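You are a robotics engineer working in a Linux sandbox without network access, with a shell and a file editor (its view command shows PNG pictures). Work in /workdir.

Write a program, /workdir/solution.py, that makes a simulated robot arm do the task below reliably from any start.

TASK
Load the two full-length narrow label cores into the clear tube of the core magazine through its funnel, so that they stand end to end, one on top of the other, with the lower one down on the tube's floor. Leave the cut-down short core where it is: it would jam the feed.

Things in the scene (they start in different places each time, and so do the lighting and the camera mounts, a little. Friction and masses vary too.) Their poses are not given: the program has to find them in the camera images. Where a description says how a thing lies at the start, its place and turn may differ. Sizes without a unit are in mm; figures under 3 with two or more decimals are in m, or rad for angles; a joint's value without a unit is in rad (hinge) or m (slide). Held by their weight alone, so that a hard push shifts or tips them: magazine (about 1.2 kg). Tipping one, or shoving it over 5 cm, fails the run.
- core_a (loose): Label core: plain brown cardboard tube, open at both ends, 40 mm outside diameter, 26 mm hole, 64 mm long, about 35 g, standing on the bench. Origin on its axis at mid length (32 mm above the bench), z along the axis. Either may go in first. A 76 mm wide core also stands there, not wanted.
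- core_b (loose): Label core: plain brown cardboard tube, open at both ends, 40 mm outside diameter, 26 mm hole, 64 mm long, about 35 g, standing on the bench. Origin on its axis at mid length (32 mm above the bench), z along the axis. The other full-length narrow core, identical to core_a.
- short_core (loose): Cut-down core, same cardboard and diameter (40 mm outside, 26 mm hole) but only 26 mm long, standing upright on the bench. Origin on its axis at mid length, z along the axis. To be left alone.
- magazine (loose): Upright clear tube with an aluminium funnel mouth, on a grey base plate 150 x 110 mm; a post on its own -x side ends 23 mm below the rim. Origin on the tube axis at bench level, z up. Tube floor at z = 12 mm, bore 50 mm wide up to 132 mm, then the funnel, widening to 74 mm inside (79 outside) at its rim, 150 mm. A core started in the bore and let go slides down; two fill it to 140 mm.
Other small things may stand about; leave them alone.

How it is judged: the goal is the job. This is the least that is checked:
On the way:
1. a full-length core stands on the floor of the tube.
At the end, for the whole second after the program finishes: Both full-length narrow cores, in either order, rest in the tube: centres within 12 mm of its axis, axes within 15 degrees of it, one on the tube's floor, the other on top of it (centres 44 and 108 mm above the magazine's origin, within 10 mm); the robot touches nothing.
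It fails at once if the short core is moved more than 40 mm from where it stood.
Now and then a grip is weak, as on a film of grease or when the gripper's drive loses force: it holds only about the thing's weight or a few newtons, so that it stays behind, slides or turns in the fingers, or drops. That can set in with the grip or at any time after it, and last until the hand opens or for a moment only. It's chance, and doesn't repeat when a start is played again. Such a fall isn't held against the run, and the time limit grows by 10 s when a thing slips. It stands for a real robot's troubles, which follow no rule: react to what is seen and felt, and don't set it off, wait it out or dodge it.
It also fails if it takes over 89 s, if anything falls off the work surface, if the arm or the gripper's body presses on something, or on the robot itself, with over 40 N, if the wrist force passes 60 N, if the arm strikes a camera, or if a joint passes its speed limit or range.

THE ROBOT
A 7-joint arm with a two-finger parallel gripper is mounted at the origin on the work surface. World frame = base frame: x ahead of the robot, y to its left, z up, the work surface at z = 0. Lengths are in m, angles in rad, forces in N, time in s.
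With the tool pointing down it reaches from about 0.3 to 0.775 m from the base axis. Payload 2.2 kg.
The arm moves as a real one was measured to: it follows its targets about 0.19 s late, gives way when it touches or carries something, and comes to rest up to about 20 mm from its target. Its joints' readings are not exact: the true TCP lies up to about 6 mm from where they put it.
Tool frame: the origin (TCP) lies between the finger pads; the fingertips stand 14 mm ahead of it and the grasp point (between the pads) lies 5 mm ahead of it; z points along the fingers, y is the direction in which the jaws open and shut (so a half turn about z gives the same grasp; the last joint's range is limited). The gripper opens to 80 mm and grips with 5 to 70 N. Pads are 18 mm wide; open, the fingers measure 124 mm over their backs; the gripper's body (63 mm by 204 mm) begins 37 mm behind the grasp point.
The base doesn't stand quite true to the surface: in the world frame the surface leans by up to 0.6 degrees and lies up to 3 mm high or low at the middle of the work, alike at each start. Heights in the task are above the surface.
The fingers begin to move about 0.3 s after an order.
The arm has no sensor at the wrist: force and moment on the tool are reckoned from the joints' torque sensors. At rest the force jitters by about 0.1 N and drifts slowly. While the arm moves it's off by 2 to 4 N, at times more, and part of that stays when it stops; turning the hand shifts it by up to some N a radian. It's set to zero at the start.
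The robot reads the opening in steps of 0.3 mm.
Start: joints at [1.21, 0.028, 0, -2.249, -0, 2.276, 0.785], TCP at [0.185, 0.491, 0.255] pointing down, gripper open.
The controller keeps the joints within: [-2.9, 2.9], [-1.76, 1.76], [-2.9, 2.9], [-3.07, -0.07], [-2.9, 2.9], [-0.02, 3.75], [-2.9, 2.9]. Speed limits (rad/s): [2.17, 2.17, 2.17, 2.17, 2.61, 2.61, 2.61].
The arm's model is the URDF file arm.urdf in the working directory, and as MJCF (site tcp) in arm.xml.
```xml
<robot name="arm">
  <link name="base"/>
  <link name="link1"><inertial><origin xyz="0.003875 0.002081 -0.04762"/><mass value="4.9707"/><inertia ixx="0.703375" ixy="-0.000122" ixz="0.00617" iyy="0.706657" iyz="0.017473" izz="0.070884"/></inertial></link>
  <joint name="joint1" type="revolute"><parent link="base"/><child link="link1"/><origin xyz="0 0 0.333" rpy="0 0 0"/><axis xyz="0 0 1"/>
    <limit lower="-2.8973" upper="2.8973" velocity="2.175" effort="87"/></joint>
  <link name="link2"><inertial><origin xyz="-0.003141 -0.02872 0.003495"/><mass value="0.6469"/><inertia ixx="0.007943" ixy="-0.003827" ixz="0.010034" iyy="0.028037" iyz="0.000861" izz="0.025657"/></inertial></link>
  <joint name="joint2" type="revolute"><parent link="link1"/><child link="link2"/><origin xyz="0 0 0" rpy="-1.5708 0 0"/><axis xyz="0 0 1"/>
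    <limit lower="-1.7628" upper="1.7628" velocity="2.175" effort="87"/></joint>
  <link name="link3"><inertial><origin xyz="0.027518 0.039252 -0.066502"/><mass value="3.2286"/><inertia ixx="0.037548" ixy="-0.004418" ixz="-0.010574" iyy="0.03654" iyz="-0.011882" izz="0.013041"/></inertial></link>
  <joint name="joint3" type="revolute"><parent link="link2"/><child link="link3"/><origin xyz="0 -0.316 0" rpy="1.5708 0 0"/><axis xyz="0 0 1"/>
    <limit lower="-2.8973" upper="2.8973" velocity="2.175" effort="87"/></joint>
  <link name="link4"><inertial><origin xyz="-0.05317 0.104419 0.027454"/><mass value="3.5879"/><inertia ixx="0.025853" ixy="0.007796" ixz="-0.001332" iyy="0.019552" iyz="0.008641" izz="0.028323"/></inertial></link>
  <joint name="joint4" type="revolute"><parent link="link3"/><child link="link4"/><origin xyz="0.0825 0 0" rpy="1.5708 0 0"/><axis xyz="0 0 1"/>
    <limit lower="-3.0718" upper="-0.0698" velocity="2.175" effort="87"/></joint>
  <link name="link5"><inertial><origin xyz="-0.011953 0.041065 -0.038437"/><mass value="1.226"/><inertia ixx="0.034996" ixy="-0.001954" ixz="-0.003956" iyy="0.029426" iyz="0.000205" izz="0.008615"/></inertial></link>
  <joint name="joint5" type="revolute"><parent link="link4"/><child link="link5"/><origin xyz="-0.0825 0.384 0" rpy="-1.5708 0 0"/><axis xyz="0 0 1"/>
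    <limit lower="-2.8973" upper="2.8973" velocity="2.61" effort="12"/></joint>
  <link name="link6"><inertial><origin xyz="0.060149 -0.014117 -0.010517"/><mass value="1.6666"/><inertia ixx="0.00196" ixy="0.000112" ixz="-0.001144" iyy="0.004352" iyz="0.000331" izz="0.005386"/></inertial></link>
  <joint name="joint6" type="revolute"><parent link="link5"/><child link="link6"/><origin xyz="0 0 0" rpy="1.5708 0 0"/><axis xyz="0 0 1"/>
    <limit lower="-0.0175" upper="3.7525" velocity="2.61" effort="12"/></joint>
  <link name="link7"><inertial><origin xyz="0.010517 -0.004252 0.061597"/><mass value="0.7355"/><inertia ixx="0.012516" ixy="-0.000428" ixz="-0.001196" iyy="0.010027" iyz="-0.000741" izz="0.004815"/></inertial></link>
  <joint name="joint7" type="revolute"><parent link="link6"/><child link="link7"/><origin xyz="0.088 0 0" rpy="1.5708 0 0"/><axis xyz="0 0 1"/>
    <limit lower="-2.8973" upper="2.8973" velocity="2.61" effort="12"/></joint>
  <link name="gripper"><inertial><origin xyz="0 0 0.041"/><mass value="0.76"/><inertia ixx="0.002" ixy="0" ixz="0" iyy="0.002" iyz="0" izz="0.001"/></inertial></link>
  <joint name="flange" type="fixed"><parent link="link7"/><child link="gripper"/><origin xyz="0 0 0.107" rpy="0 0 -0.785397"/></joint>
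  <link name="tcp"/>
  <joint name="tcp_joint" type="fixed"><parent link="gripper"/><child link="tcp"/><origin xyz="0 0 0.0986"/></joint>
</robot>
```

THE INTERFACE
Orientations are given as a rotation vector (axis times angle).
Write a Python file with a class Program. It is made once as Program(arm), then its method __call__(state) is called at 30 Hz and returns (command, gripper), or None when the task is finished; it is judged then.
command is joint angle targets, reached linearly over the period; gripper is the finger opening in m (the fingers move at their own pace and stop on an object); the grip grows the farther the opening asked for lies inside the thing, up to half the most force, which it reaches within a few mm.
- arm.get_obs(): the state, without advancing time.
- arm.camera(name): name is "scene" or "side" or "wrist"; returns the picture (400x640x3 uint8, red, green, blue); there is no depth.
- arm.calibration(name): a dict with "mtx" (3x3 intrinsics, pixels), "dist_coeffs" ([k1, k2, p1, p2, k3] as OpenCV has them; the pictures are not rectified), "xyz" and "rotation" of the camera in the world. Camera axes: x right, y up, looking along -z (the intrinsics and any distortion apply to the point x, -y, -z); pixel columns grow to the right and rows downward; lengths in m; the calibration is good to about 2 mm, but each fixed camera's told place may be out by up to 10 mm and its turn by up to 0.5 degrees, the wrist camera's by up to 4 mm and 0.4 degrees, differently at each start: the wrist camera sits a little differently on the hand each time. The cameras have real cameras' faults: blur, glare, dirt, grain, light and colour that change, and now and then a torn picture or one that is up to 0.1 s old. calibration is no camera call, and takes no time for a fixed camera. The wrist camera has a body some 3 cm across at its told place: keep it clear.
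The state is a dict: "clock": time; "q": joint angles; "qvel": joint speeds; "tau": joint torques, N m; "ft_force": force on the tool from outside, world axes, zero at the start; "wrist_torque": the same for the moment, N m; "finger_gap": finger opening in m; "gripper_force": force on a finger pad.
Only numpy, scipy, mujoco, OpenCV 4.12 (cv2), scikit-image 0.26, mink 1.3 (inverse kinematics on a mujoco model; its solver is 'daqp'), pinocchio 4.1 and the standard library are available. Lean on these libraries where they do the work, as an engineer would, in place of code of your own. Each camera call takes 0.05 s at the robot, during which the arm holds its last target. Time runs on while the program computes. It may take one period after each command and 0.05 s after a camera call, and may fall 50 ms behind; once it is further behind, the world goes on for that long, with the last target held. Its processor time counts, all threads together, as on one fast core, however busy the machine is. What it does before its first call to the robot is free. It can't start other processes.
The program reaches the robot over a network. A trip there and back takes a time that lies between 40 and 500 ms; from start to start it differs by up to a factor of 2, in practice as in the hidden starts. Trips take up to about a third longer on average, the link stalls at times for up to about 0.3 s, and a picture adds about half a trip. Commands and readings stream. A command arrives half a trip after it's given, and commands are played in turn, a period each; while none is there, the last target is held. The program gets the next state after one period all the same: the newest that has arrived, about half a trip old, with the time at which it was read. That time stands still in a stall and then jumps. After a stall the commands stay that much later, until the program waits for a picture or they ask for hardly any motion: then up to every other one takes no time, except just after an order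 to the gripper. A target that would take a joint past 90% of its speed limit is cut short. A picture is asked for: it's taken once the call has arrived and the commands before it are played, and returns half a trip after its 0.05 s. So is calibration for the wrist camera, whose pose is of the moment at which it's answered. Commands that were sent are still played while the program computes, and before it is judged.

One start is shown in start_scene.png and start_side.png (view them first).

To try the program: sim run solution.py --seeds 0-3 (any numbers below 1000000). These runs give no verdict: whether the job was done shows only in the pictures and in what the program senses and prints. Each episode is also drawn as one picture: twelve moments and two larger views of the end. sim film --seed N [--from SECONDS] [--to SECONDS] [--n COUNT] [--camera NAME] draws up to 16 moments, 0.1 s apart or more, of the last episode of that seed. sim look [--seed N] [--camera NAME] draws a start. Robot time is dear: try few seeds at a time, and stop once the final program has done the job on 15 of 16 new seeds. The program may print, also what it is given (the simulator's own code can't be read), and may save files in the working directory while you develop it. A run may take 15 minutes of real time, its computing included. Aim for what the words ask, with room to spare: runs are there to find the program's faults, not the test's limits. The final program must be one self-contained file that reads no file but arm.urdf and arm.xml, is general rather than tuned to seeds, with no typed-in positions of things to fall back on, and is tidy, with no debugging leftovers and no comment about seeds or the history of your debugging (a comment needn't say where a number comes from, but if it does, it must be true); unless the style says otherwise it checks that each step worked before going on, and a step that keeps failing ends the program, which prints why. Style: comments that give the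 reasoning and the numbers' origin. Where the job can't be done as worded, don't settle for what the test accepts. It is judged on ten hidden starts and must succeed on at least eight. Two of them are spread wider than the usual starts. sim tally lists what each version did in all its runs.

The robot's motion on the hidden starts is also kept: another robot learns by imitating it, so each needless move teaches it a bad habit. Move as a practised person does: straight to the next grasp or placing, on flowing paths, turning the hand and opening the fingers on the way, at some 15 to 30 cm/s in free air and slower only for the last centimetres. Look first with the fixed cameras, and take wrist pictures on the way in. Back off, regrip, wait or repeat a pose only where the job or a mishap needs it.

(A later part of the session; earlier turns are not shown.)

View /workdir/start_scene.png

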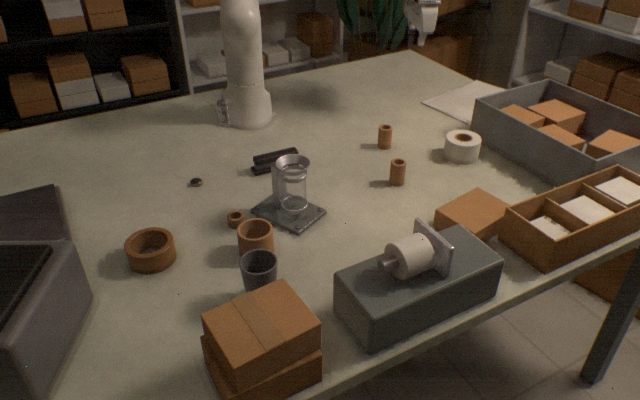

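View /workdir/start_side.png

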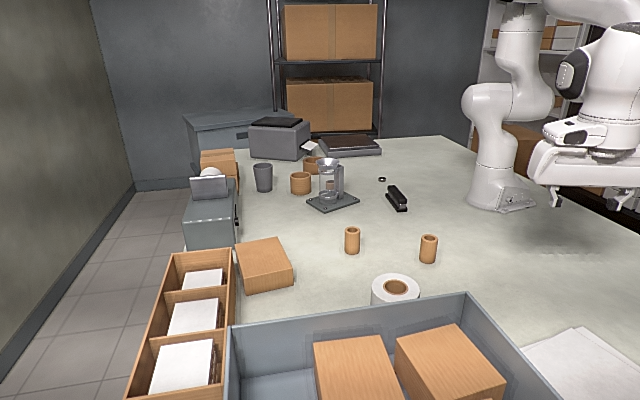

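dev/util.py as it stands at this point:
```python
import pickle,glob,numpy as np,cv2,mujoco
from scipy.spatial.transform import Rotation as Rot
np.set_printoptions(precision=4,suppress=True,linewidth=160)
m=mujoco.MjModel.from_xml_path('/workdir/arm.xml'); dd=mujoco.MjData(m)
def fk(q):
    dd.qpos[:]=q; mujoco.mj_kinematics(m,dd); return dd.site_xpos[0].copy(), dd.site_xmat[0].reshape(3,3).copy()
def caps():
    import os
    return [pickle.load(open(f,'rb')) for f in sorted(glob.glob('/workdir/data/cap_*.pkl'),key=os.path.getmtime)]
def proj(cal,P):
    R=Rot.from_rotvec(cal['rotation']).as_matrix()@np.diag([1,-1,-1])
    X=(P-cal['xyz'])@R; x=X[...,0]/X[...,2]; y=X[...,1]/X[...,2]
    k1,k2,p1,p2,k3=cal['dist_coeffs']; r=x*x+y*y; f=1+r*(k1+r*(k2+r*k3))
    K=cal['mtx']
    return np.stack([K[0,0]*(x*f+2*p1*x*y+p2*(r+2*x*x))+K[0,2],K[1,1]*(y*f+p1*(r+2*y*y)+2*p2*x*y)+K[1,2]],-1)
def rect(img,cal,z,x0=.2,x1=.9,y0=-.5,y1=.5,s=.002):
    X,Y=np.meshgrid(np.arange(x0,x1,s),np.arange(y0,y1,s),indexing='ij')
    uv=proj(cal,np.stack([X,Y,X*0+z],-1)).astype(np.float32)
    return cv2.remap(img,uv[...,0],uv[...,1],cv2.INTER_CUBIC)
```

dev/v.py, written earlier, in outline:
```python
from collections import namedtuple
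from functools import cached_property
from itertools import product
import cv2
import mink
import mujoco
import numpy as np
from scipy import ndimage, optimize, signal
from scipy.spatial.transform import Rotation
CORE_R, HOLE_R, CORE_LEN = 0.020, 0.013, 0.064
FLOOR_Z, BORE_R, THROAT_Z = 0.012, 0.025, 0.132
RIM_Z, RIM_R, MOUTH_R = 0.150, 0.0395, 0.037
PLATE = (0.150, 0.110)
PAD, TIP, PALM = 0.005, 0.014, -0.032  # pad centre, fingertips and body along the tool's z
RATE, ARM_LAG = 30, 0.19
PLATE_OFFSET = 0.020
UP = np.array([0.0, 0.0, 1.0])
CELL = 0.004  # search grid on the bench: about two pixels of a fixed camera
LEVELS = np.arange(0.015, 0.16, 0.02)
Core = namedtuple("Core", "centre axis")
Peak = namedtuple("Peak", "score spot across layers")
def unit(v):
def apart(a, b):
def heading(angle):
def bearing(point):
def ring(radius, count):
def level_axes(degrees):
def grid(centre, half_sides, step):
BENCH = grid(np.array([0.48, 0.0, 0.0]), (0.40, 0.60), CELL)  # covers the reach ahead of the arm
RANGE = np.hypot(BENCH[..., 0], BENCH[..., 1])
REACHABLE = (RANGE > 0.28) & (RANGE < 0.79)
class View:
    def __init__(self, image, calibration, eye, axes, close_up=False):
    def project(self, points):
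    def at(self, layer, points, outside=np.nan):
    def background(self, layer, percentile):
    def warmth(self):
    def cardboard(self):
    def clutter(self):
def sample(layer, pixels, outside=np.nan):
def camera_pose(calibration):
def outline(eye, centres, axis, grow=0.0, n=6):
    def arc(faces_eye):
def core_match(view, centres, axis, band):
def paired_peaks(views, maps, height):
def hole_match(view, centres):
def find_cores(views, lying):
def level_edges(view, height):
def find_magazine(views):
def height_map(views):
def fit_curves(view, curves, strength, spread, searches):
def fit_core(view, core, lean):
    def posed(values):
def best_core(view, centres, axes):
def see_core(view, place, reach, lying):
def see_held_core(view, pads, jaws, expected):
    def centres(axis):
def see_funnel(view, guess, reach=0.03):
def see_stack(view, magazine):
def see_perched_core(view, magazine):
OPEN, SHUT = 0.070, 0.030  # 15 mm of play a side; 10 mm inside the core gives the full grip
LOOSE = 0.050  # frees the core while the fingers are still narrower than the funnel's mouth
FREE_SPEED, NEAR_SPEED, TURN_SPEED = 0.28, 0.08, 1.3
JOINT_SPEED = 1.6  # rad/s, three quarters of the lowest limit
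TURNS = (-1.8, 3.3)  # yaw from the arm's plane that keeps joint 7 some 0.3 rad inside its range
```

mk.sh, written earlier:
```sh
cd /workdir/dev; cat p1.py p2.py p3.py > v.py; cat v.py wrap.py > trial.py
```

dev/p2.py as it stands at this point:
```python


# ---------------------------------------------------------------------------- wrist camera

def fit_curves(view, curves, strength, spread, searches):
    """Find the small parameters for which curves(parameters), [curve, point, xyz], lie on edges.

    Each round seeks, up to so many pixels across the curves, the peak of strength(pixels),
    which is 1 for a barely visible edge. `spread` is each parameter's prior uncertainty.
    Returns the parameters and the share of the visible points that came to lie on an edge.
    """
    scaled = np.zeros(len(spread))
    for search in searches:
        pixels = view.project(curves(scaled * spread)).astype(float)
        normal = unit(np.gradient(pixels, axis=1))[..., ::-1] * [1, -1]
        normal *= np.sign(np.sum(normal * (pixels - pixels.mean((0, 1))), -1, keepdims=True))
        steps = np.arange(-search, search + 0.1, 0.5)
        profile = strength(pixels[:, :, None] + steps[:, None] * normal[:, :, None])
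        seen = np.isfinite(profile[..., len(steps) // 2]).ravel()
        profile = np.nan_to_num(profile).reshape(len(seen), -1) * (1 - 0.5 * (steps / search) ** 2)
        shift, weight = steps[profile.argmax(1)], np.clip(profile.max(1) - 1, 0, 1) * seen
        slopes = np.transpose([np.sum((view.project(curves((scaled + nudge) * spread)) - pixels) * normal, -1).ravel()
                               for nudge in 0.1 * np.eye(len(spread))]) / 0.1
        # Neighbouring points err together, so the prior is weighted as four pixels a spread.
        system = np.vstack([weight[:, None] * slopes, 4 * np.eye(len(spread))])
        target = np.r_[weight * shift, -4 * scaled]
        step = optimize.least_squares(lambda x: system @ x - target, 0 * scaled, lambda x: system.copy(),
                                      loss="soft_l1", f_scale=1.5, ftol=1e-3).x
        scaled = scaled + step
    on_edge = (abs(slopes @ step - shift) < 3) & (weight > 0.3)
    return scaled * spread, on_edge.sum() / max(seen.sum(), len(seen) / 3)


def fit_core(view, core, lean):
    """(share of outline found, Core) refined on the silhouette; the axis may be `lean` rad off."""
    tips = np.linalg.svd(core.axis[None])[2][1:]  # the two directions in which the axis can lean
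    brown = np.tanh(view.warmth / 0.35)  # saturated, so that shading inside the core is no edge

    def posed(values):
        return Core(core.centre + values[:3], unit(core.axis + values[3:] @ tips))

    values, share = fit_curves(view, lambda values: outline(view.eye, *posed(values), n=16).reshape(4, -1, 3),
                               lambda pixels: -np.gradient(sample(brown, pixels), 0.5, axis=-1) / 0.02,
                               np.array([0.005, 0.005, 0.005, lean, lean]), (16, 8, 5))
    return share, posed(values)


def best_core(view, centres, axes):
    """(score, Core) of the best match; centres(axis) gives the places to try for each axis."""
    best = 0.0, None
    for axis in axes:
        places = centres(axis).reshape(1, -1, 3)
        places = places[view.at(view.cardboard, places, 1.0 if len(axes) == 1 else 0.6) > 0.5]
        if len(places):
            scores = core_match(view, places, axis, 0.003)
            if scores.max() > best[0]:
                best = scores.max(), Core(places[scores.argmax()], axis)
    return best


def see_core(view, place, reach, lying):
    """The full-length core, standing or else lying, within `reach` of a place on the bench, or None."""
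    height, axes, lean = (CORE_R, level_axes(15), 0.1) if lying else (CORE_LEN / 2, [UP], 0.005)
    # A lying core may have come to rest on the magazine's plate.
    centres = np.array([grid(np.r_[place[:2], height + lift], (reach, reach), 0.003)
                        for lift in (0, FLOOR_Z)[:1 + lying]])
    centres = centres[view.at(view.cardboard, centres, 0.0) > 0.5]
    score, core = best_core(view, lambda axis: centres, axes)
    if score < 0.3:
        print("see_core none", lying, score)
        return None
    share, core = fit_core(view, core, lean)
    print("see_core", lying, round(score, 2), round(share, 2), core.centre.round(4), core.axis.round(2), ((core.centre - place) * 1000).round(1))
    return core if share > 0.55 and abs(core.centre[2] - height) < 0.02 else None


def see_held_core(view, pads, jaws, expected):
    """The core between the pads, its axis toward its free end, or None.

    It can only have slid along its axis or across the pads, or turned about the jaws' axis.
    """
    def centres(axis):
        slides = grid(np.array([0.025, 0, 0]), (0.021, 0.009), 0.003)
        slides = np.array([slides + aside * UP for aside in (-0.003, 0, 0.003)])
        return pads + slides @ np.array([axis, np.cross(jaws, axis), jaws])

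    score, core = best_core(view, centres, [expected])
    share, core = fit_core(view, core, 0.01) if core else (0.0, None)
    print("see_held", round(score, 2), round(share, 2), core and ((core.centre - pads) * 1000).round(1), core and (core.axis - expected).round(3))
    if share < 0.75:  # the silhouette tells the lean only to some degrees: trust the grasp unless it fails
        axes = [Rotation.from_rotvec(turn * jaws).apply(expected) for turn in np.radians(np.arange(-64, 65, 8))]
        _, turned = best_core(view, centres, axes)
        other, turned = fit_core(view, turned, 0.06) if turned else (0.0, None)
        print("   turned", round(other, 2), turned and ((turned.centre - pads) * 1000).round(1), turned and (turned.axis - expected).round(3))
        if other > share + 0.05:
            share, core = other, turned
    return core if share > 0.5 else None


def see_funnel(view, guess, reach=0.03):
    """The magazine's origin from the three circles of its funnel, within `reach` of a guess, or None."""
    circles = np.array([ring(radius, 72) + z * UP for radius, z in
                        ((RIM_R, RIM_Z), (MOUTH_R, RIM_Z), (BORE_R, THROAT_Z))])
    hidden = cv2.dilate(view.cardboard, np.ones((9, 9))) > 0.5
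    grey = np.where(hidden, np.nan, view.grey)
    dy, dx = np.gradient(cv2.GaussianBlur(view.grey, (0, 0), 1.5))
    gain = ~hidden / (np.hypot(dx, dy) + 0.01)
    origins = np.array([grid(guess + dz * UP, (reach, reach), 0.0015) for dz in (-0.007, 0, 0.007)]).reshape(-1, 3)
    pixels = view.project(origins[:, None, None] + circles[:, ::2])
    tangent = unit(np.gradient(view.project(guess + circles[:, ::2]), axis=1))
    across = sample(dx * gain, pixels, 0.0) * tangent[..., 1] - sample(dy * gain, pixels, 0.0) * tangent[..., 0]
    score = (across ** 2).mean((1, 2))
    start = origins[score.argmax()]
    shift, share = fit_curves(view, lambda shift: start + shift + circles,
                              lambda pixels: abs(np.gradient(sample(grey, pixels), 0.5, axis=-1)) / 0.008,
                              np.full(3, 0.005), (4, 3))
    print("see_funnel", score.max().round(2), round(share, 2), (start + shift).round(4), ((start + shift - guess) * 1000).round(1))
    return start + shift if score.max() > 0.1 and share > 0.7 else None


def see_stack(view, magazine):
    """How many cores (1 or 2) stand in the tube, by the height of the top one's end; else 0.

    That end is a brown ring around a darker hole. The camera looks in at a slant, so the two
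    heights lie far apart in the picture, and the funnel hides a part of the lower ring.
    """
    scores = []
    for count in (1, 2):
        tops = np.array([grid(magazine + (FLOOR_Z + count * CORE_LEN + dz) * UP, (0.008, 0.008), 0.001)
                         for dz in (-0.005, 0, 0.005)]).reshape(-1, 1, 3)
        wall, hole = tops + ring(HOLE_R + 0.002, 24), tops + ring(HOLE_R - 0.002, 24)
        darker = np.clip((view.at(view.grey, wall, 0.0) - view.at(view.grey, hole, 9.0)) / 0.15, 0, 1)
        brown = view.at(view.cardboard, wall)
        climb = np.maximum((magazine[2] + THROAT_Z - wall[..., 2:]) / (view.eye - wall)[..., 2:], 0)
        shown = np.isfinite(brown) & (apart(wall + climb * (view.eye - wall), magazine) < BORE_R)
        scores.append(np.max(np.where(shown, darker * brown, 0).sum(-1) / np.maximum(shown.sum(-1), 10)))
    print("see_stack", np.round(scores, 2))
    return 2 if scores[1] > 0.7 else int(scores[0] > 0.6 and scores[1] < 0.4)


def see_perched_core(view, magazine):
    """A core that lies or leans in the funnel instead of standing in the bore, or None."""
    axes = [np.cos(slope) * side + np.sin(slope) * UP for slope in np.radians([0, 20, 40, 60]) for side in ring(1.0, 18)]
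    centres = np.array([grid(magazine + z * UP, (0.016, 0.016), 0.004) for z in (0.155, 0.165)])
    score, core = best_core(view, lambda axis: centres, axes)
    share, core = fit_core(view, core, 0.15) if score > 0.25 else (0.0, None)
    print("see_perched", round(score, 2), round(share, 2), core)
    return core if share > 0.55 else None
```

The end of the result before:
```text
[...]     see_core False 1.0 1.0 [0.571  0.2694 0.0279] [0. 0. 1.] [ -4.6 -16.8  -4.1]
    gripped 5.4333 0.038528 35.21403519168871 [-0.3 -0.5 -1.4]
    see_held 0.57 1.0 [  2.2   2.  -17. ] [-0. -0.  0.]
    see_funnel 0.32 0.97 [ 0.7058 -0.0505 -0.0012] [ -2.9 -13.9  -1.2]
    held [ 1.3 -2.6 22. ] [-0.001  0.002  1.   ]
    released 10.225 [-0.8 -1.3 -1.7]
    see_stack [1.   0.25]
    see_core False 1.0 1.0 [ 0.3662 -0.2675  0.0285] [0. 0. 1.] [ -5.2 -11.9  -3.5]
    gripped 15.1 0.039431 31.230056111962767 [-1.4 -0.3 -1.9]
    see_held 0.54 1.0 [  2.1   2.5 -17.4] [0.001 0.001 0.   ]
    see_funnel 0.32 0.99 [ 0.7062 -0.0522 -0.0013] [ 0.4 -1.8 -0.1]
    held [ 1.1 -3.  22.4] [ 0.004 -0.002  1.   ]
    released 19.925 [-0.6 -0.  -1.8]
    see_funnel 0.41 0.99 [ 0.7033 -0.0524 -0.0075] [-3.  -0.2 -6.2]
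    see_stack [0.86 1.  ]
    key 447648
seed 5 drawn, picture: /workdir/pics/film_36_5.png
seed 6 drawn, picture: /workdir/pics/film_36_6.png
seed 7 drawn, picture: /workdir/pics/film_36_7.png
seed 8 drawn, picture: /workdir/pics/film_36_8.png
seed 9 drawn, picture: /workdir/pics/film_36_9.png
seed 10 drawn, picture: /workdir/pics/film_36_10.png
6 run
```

```bash
cd /workdir/dev; cat > t5.py <<'E'
from util import *
from v import *
ims=[]
for key,k in (('937048',1),('937048',4),('527147',1),('527147',4),('447648',4),('447648',5)):
    r=pickle.load(open(f'../data/run_{key}.pkl','rb')); p=[p for p in r['pics'] if p[0]=='wrist'][k]
    t,R=fk(p[2]['q']); v=View(p[1],r['cal']['wrist'],t+R@r['mount'][0],R@r['mount'][1],True)
    M=see_funnel(v,t*[1,1,0]); o=np.array([180,90]); a=cv2.resize(p[1][90:400,180:500],None,fx=2,fy=2,interpolation=cv2.INTER_CUBIC)
    for R_,z in ((RIM_R,RIM_Z),(MOUTH_R,RIM_Z),(BORE_R,THROAT_Z)):
        for u in v.project(M+z*UP+ring(R_,48)): cv2.circle(a,tuple(((u-o+.5)*2).astype(int).tolist()),1,(255,0,0),-1)
    ims.append(a)
cv2.imwrite('../pics/a.png',np.vstack([np.hstack(ims[i:i+3]) for i in (0,3)])[...,::-1])
E
python t5.py
```

View /workdir/pics/a.png

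```text
see_funnel 0.37 1.0 [ 0.6859  0.0158 -0.0016] [ 5.9  1.1 -1.6]
see_funnel 0.3 0.98 [ 0.6824  0.0135 -0.0056] [ 0.2 -2.2 -5.6]
see_funnel 0.32 0.96 [ 0.6587  0.0252 -0.0056] [-5.7 10.7 -5.6]
see_funnel 0.28 0.99 [0.6586 0.0241 0.0009] [2.  1.6 0.9]
see_funnel 0.3 0.98 [ 0.7063 -0.0522 -0.001 ] [ 1.7 -3.4 -1. ]
see_funnel 0.42 0.98 [ 0.7042 -0.0527 -0.0014] [-3.2 -1.5 -1.4]
```

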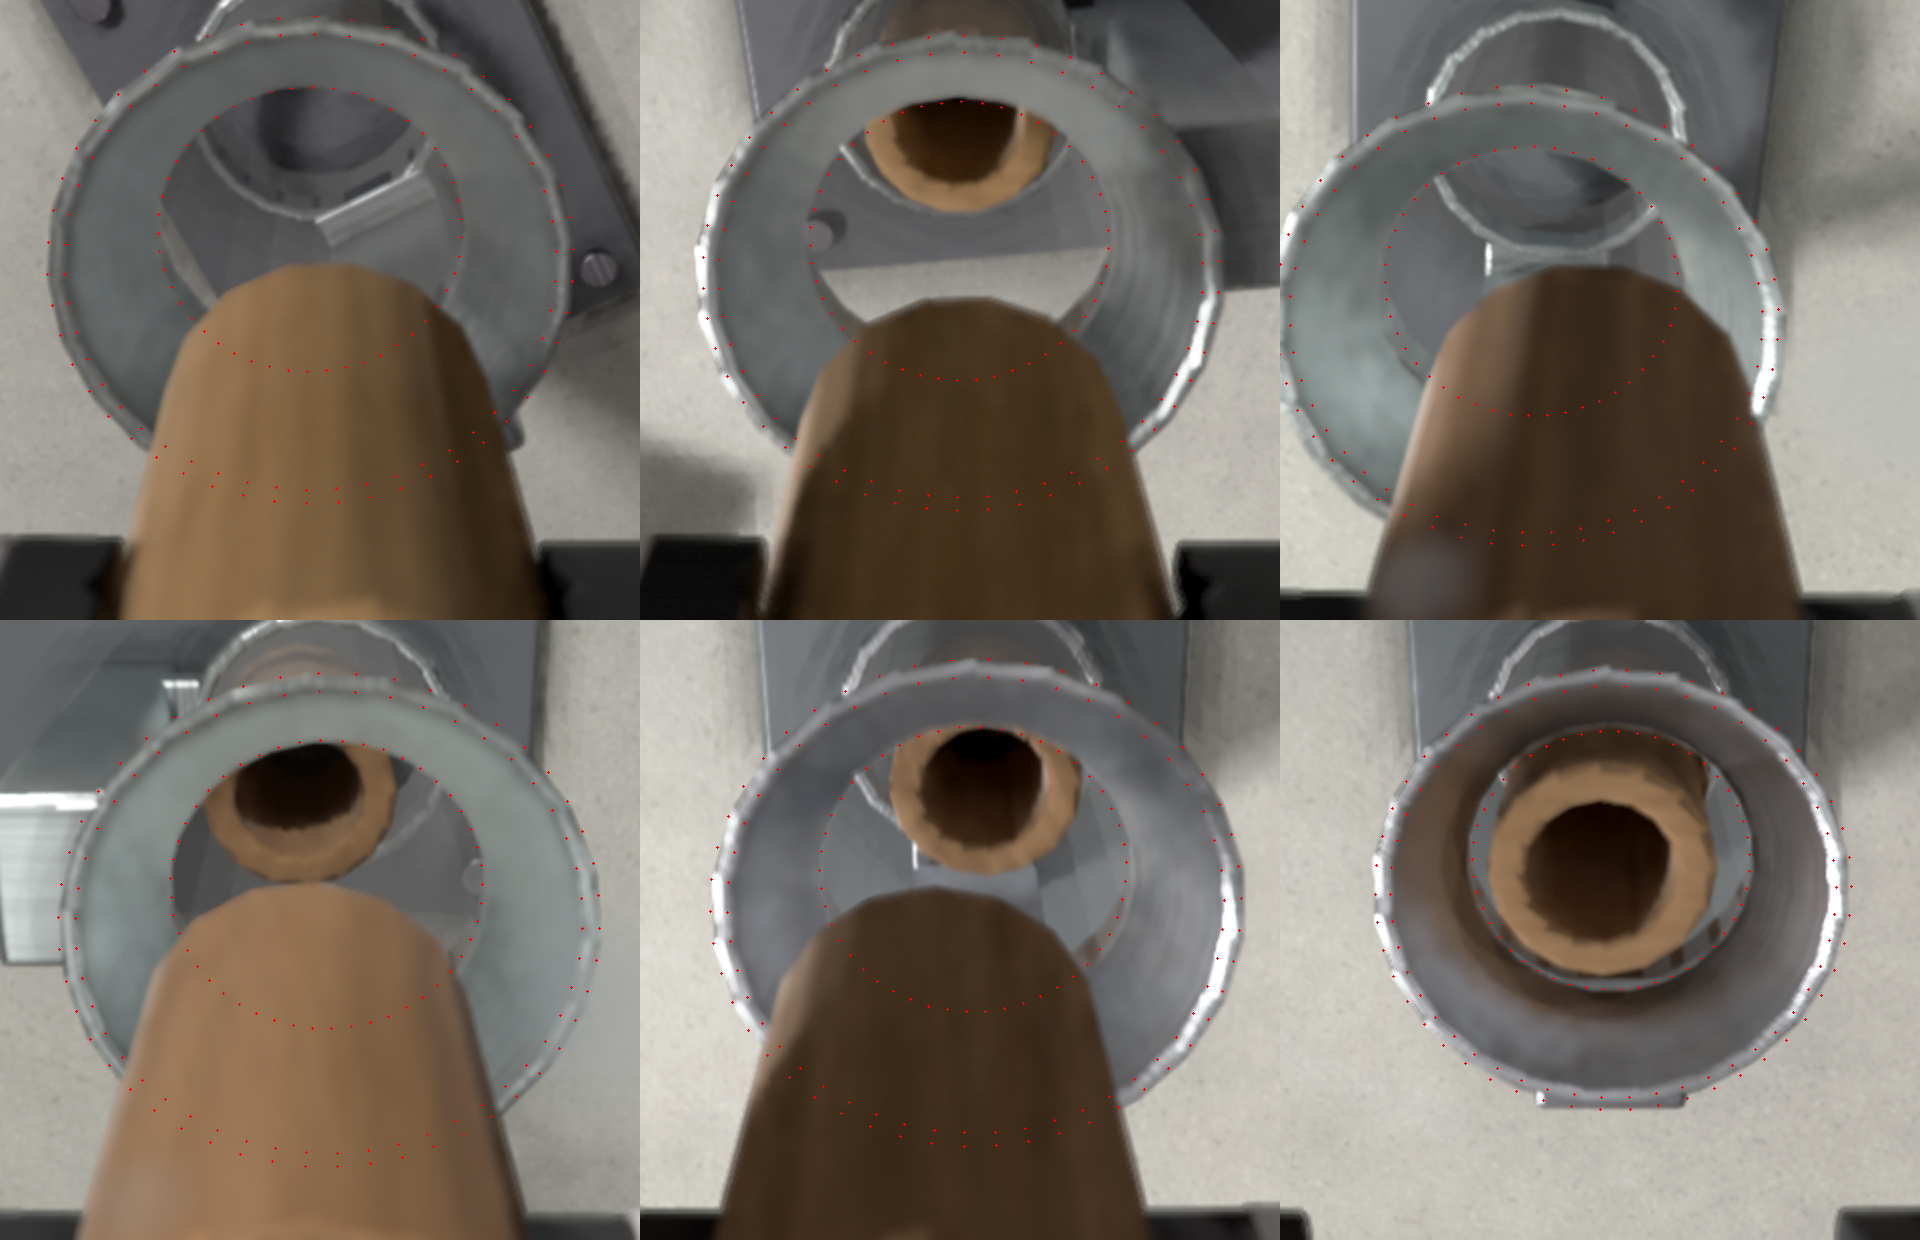

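```bash
cd /workdir/dev; cat > t6.py <<'E'
from util import *
from v import *
import io,contextlib
from multiprocessing import Pool
def funnel(view,guess,circ,smooth,dzs,searches,reach=.02):
    circles = np.array([ring(radius, 72) + z * UP for radius, z in circ])
    hidden = cv2.dilate(view.cardboard, np.ones((9, 9))) > 0.5
    grey = np.where(hidden, np.nan, view.grey)
    dy, dx = np.gradient(cv2.GaussianBlur(view.grey, (0, 0), 1.5))
    gain = ~hidden / (np.hypot(dx, dy) + 0.01)
    origins = np.array([grid(guess + dz * UP, (reach, reach), 0.0015) for dz in dzs]).reshape(-1, 3)
    pixels = view.project(origins[:, None, None] + circles[:, ::2])
    tangent = unit(np.gradient(view.project(guess + circles[:, ::2]), axis=1))
    across = sample(dx * gain, pixels, 0.0) * tangent[..., 1] - sample(dy * gain, pixels, 0.0) * tangent[..., 0]
    score = (across ** 2).mean((1, 2)); start = origins[score.argmax()]
    def st(p):
        g=abs(np.gradient(sample(grey, p), 0.5, axis=-1))
        if not smooth: return g/.008
        return ndimage.gaussian_filter1d(4*g/(g+.02),smooth*2,axis=-1,mode='nearest')
    shift, share = fit_curves(view, lambda shift: start + shift + circles,st,np.full(3, 0.005), searches)
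    return np.r_[(start+shift)*1000,share]
D=[]
for f in sorted(glob.glob('../data/run_*.pkl')):
    if '581673' in f: continue
    r=pickle.load(open(f,'rb')); P=[p for p in r['pics'] if p[0]=='wrist']; L=[];M=None;cz=[]
    for p in P:
        t,R=fk(p[2]['q']); v=View(p[1],r['cal']['wrist'],t+R@r['mount'][0],R@r['mount'][1],True)
        if p[2]['finger_gap']<.045 or (M is not None and apart(t,M)<.02 and t[2]>.22):
            with contextlib.redirect_stdout(io.StringIO()): M=see_funnel(v,t*[1,1,0])*[1,1,0]
            L.append((v,M))
    D.append(L)
def ev(a):
    o=[np.array([funnel(v,M,*a) for v,M in L]) for L in D]
    e=np.vstack([x[:,:3]-x[:,:3].mean(0) for x in o]); al=np.vstack(o)
    return '%s\n    std %s max %s meanz %.1f sdz %.1f share %.2f min %.2f'%(a,e.std(0).round(2),abs(e).max(0).round(1),al[:,2].mean(),al[:,2].std(),al[:,3].mean(),al[:,3].min())
T=(.025,.132);z3=(-.007,0,.007);z5=(-.008,-.004,0,.004,.008)
A=[([(.0395,.15),(.037,.15),T],0,z3,(4,3)),([(.0395,.15),(.037,.15),T],0,z5,(4,3)),([(.0392,.1485),(.037,.15),T],0,z5,(4,3)),([(.0392,.1485),(.037,.15),T],0,z3,(6,4,3)),
 ([(.0383,.1495),T],2.5,z3,(10,10,8)),([(.0383,.1495),T],3.5,z3,(12,12,10)),([(.0383,.1495),T],1.5,z3,(10,10,8)),([(.039,.1485),T],0,z3,(8,8,6)),([(.039,.1485),(.0372,.15),T,T],0,z5,(5,4,3))]
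with Pool(4) as P: print('\n'.join(P.map(ev,A)))
E
OMP_NUM_THREADS=1 python t6.py
```

```text
([(0.0395, 0.15), (0.037, 0.15), (0.025, 0.132)], 0, (-0.007, 0, 0.007), (4, 3))
    std [0.97 1.1  1.44] max [2.3 3.2 3.5] meanz -1.6 sdz 2.9 share 0.97 min 0.87
([(0.0395, 0.15), (0.037, 0.15), (0.025, 0.132)], 0, (-0.008, -0.004, 0, 0.004, 0.008), (4, 3))
    std [1.03 1.23 2.04] max [2.4 3.2 4.8] meanz -1.9 sdz 2.9 share 0.98 min 0.90
([(0.0392, 0.1485), (0.037, 0.15), (0.025, 0.132)], 0, (-0.008, -0.004, 0, 0.004, 0.008), (4, 3))
    std [1.23 1.06 2.42] max [2.4 3.3 5.3] meanz 0.8 sdz 3.1 share 0.98 min 0.90
([(0.0392, 0.1485), (0.037, 0.15), (0.025, 0.132)], 0, (-0.007, 0, 0.007), (6, 4, 3))
    std [1.08 1.07 1.9 ] max [2.6 3.1 4.1] meanz 0.4 sdz 3.1 share 0.98 min 0.90
([(0.0383, 0.1495), (0.025, 0.132)], 2.5, (-0.007, 0, 0.007), (10, 10, 8))
    std [0.8  1.37 2.01] max [2.3 3.9 4.6] meanz -0.9 sdz 2.9 share 0.92 min 0.71
([(0.0383, 0.1495), (0.025, 0.132)], 3.5, (-0.007, 0, 0.007), (12, 12, 10))
    std [0.8  1.18 1.53] max [2.3 3.2 3. ] meanz -1.1 sdz 2.3 share 0.89 min 0.71
([(0.0383, 0.1495), (0.025, 0.132)], 1.5, (-0.007, 0, 0.007), (10, 10, 8))
    std [1.02 1.47 2.53] max [3.1 4.4 6.8] meanz -0.6 sdz 3.4 share 0.92 min 0.81
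([(0.039, 0.1485), (0.025, 0.132)], 0, (-0.007, 0, 0.007), (8, 8, 6))
    std [1.03 1.41 1.99] max [2.9 4.1 4. ] meanz -1.4 sdz 3.3 share 0.85 min 0.70
([(0.039, 0.1485), (0.0372, 0.15), (0.025, 0.132), (0.025, 0.132)], 0, (-0.008, -0.004, 0, 0.004, 0.008), (5, 4, 3))
    std [1.15 1.94 2.18] max [3.  7.3 6.9] meanz 0.8 sdz 2.8 share 0.98 min 0.74
```

```bash
cd /workdir/dev; python - <<'E'
def rep(a,b):
    global s
    assert a in s,a
    s=s.replace(a,b)
s=open('p2.py').read()
rep("""    return start + shift if score.max() > 0.1 and share > 0.7 else None""","""    # The rim is a narrow bead with several edges, which tells its distance only to some 3 mm:
    # no better than the guess does. So split the difference, along the line of sight.
    sight = start + shift + RIM_Z * UP - view.eye
    origin = start + shift + sight / sight[2] * (guess - start - shift)[2] / 2
    return origin if score.max() > 0.1 and share > 0.7 else None""")
open('p2.py','w').write(s)
E
cat > inject.py <<'E'
    n_open = 0; done = False
    def meddle(s, st, out):
        if not s.done and s.holding() and s.opening == SHUT and (WHEN):
            s.done = True; s.n_open = 10; print('INJECT', st['clock'], s.pose.round(3))
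        if s.n_open:
            s.n_open -= 1; return out[0], 0.046
        return out
E
cat >> mk.sh <<'E'
if [ -n "$1" ]; then (cat trial.py; sed "s/WHEN/$1/" inject.py) > drop.py; fi
E
sh mk.sh "s.pose[2] > 0.16"; cd ..; sim run dev/drop.py --seeds 11-13
```

```text
seed 11: ran (62.88 s, 1.24 s of it while the program computed)
  peaks (forces smoothed over 0.04 s; joint_speed as a share of its limit): {'wrist_N': 18.18, 'joint_speed': 0.58}
  printed:
    survey [ 0.434 -0.126  0.   ] [(1.34, array([ 0.586, -0.253])), (1.08, array([ 0.54 , -0.345]))]
    choose turn -0.7 tilt 0.0 cost 0.41 of 0.41
    see_core False 0.99 1.0 [ 0.5791 -0.2448  0.0306] [0.01 0.   1.  ] [-7.   8.5 -1.4]
    choose turn -0.7 tilt 0.0 cost 0.15 of 0.15
    gripped 7.025 0.039431 35.05354555032682 [-1.9 -0.8 -1.9]
    choose turn -0.7 tilt -0.0 cost 0.39 of 0.39
    INJECT 7.6167 [ 0.575 -0.241  0.162 -1.097 -0.   ]
    The core slipped from the fingers. 8.2417 [ 0.56  -0.227  0.209]
    strays [(np.float32(2.28), array([ 0.629, -0.249,  0.02 ]), array([-0.9,  0.3,  0. ])), (np.float32(0.32), array([ 0.304, -0.012,  0.02 ]), array([-0.2,  1. ,  0. ])), (np.float32(0.26), array([ 0.628, -0.256,  0.032]), array([0., 0., 1.]))]
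    choose turn 0.0 tilt 0.5 cost 1.52 of 1.52
    see_core True 0.79 1.0 [ 0.6178 -0.2452  0.0192] [-0.99  0.14 -0.01] [-10.7   4.1  -0.8]
    choose turn 0.2 tilt 0.5 cost 2.08 of 2.08
    gripped 14.8167 0.032809 19.652527331801366 [ 5.8 -0.8 22. ]
    choose turn 0.2 tilt 0.5 cost 1.89 of 1.89
    see_core True 0.87 1.0 [ 0.6179 -0.25    0.0183] [ 0.99 -0.11  0.  ] [ 0.  -4.8 -0.9]
    choose turn 0.3 tilt 0.5 cost 1.52 of 1.52
    gripped 21.55 0.03311 13.621443263639605 [ 8.7  1.7 22.5]
    choose turn 0.3 tilt 0.5 cost 1.51 of 1.51
    see_core True 1.0 1.0 [ 0.6182 -0.2519  0.0166] [ 1.   -0.07  0.  ] [ 0.3 -1.9 -1.7]
    choose turn 0.3 tilt 0.5 cost 1.34 of 1.34
    blocked 27.1583 [-2.25116269  1.73414258 12.62543838]
    choose turn 0.3 tilt 0.5 cost 2.18 of 2.18
    see_core True 0.92 1.0 [ 0.6181 -0.2521  0.0164] [ 1.   -0.07  0.  ] [-0.  -0.2 -0.1]
    choose turn 0.3 tilt 0.5 cost 2.16 of 2.16
    blocked 31.9167 [-2.69883578  5.01330465 27.74888232]
    choose turn 0.3 tilt 0.5 cost 3.16 of 3.16
    see_core True 0.96 1.0 [ 0.6179 -0.252   0.0162] [ 1.   -0.07  0.01] [-0.2  0.  -0.2]
    choose turn 0.3 tilt 0.5 cost 3.19 of 3.19
    gripped 37.575 0.035217 20.455966927311238 [10.9 -1.  21.2]
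    choose turn 0.3 tilt -1.0 cost 0.43 of 0.43
    The core slipped from the fingers. 37.6083 [ 0.604 -0.251  0.044]
    choose turn 0.3 tilt 0.5 cost 3.19 of 3.19
    see_core True 1.0 1.0 [ 0.6192 -0.256   0.0169] [1.   0.01 0.  ] [ 1.3 -4.   0.7]
    choose turn 0.4 tilt 0.5 cost 3.29 of 3.29
    gripped 43.825 0.039431 30.49740827875212 [-0.4  1.2 -1.4]
    choose turn 0.4 tilt -1.0 cost 0.42 of 0.42
    see_held 0.42 0.88 [  6.1   1.8 -27.3] [-0.011  0.054  0.001]
    see_funnel 0.18 0.86 [ 0.4301 -0.1186  0.0063] [-3.9  7.2  6.3]
    held [26.7 -1.  13.4] [ 0.864 -0.048  0.501]
    released 49.35 [0.6 0.  0.1]
    see_stack [0. 0.]
    see_funnel 0.45 1.0 [ 0.425  -0.1162 -0.0029] [ 2.   3.3 -6.1]
    see_stack [1.   0.17]
    choose turn -0.2 tilt 0.0 cost 0.57 of 0.57
    see_core False 0.98 1.0 [ 0.5166 -0.3286  0.0315] [0.01 0.   1.  ] [-23.3  16.   -0.5]
    choose turn -0.2 tilt 0.0 cost 0.42 of 0.42
    gripped 55.7667 0.038528 34.90323620643778 [-1.9 -1.2 -1.8]
    choose turn -0.2 tilt 0.0 cost 0.34 of 0.34
    see_held 0.54 1.0 [  1.3  -1.1 -17.3] [-0.001 -0.005  0.   ]
    see_funnel 0.31 0.98 [ 0.4248 -0.1137 -0.0044] [-1.4  2.3 -4.5]
    held [ 1.6  0.2 22.3] [-0.001  0.005  1.   ]
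    released 60.05 [-2.  -0.6 -1.2]
    see_funnel 0.37 1.0 [ 0.4245 -0.1142 -0.004 ] [-1.2 -0.  -1.9]
    see_stack [0.79 1.  ]
    key 502347
seed 12: ran (34.37 s, 1.1 s of it while the program computed)
  peaks (forces smoothed over 0.04 s; joint_speed as a share of its limit): {'wrist_N': 7.94, 'joint_speed': 0.6}
  printed:
    survey [0.615 0.061 0.   ] [(1.09, array([0.502, 0.238])), (0.81, array([ 0.552, -0.22 ]))]
    choose turn -0.0 tilt 0.0 cost 0.46 of 0.46
    see_core False 0.9 1.0 [0.4967 0.2422 0.0321] [0. 0. 1.] [-5.7  4.2  0.1]
    choose turn 0.7 tilt 0.0 cost 0.45 of 0.45
    gripped 5.8 0.038528 35.00596882846821 [-0.4 -1.1 -1.8]
    choose turn 0.7 tilt -0.0 cost 0.29 of 0.29
    INJECT 6.4 [ 0.5    0.237  0.163  1.144 -0.   ]
    The core slipped from the fingers. 7.0 [0.523 0.208 0.209]
    strays [(np.float32(3.45), array([0.568, 0.255, 0.02 ]), array([0.5, 0.9, 0. ])), (np.float32(0.52), array([ 0.496, -0.477,  0.02 ]), array([0.2, 1. , 0. ])), (np.float32(0.36), array([ 0.558, -0.451,  0.02 ]), array([-0.2,  1. ,  0. ]))]
    choose turn 0.6 tilt 0.5 cost 2.73 of 2.73
    see_core True 0.93 1.0 [0.5685 0.2571 0.021 ] [0.58 0.82 0.01] [0.8 2.3 1. ]
    choose turn 0.6 tilt 0.5 cost 2.62 of 2.62
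    gripped 12.6667 0.039731999999999996 35.24419558758382 [-1.4  1.4 -2.1]
    choose turn 0.7 tilt -1.0 cost 0.53 of 0.32
    see_held 0.44 0.98 [  2.7   4.2 -23.6] [-0.021  0.    -0.   ]
    see_funnel 0.16 0.89 [6.052e-01 5.850e-02 3.000e-04] [-10.3  -2.9   0.3]
    held [22.9 -0.9 12.6] [ 0.859 -0.008  0.512]
    released 18.1917 [2.8 2.1 1.7]
    see_stack [0. 0.]
    see_funnel 0.4 0.98 [6.062e-01 6.410e-02 2.000e-04] [1.2 5.9 0.1]
    see_stack [1.   0.29]
    choose turn 0.8 tilt 0.0 cost 0.59 of 0.59
    see_core False 1.0 1.0 [ 0.5357 -0.2188  0.0327] [0. 0. 1.] [-16.3   1.2   0.7]
    choose turn 0.8 tilt 0.0 cost 0.53 of 0.53
    gripped 24.3333 0.038829 35.06395929771324 [-0.9 -0.2 -1.8]
    choose turn 0.8 tilt -0.0 cost 0.33 of 0.33
    see_held 0.51 1.0 [  2.4   3.3 -14.3] [-0.    -0.003  0.   ]
    see_funnel 0.23 1.0 [0.6063 0.0619 0.0008] [ 0.2 -2.2  0.6]
    held [ 4.1 -0.4 19.3] [0.001 0.002 1.   ]
    see_held 0.54 1.0 [  2.5   3.3 -14.4] [-0.001 -0.002  0.   ]
    see_funnel 0.26 0.99 [6.065e-01 6.450e-02 6.000e-04] [0.2 2.8 0.1]
    held [ 4.1 -0.4 19.4] [-0.001  0.003  1.   ]
    released 31.5583 [-0.9 -0.9 -1.9]
    see_funnel 0.28 1.0 [ 6.059e-01  6.370e-02 -3.000e-04] [-0.6 -0.8 -0.8]
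    see_stack [0.8 1. ]
    key 620097
seed 13: ran (35.91 s, 1.02 s of it while the program computed)
  peaks (forces smoothed over 0.04 s; joint_speed as a share of its limit): {'wrist_N': 2.1, 'joint_speed': 0.67}
  printed:
    survey [0.543 0.061 0.   ] [(1.72, array([ 0.578, -0.213])), (1.34, array([0.491, 0.209]))]
    choose turn 1.5 tilt 0.0 cost 0.67 of 0.67
    see_core False 1.0 1.0 [0.494 0.212 0.031] [-0.  0.  1.] [ 3.   3.3 -1. ]
    choose turn 1.5 tilt 0.0 cost 0.26 of 0.26
    gripped 5.775 0.03913 34.999335918109864 [-1.1 -0.7 -2. ]
    choose turn 1.5 tilt 0.0 cost 0.04 of 0.04
    INJECT 6.375 [0.495 0.208 0.164 1.897 0.   ]
    The core slipped from the fingers. 7.0417 [0.508 0.184 0.216]
    strays [(np.float32(4.14), array([0.568, 0.211, 0.02 ]), array([0.9, 0.3, 0. ])), (np.float32(0.29), array([ 0.368, -0.016,  0.02 ]), array([-0.2,  1. ,  0. ])), (np.float32(0.25), array([ 0.615, -0.455,  0.02 ]), array([-0.2,  1. ,  0. ]))]
    choose turn 3.1 tilt 0.5 cost 0.48 of 0.48
    see_core True 1.0 1.0 [0.5685 0.2104 0.0188] [ 0.88  0.47 -0.03] [ 0.8 -0.8 -1.2]
    choose turn 3.3 tilt 0.6 cost 0.18 of 0.18
    gripped 14.6333 0.039731999999999996 34.65825012384812 [-3.9  1.1  0.5]
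    choose turn 2.5 tilt -1.0 cost 0.53 of 0.11
    see_held 0.2 0.68 [ -1.9   1.2 -19.6] [-0.    -0.001 -0.   ]
       turned 0.78 [ -4.5   3.5 -17.6] [ 0.091 -0.086  0.006]
    see_funnel 0.31 0.92 [0.5469 0.0611 0.0007] [ 3.7 -0.1  0.7]
    held [18.   0.6  9.4] [ 0.793 -0.024  0.609]
    released 20.775 [-2.7 -0.4 -3.7]
    see_stack [0. 0.]
    see_funnel 0.47 0.99 [ 0.5421  0.0623 -0.0009] [-5.4  1.6 -1.3]
    see_stack [1.   0.21]
    choose turn 2.5 tilt 0.0 cost 0.16 of 0.16
    see_core False 1.0 1.0 [ 0.58   -0.2157  0.0321] [-0.  0.  1.] [ 1.7 -2.5  0.1]
    choose turn 2.5 tilt 0.0 cost 0.18 of 0.18
    gripped 28.3083 0.03913 35.024944961769506 [-2.5 -0.4 -2.4]
    choose turn 2.5 tilt 0.0 cost 0.17 of 0.17
    see_held 0.37 1.0 [  1.4   0.7 -15.8] [-0.001 -0.     0.   ]
    see_funnel 0.27 0.98 [ 5.431e-01  6.180e-02 -3.000e-04] [ 1.3 -0.6  0.1]
    held [-0.9  1.4 20.8] [-0.005  0.007  1.   ]
    released 33.0083 [-2.7  2.4 -2.3]
    see_funnel 0.41 0.97 [ 0.5433  0.0623 -0.0012] [ 0.1  0.5 -0.9]
    see_stack [0.81 1.  ]
    key 417631
seed 11 drawn, picture: /workdir/pics/film_39_11.png
seed 12 drawn, picture: /workdir/pics/film_39_12.png
seed 13 drawn, picture: /workdir/pics/film_39_13.png
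3 run
```

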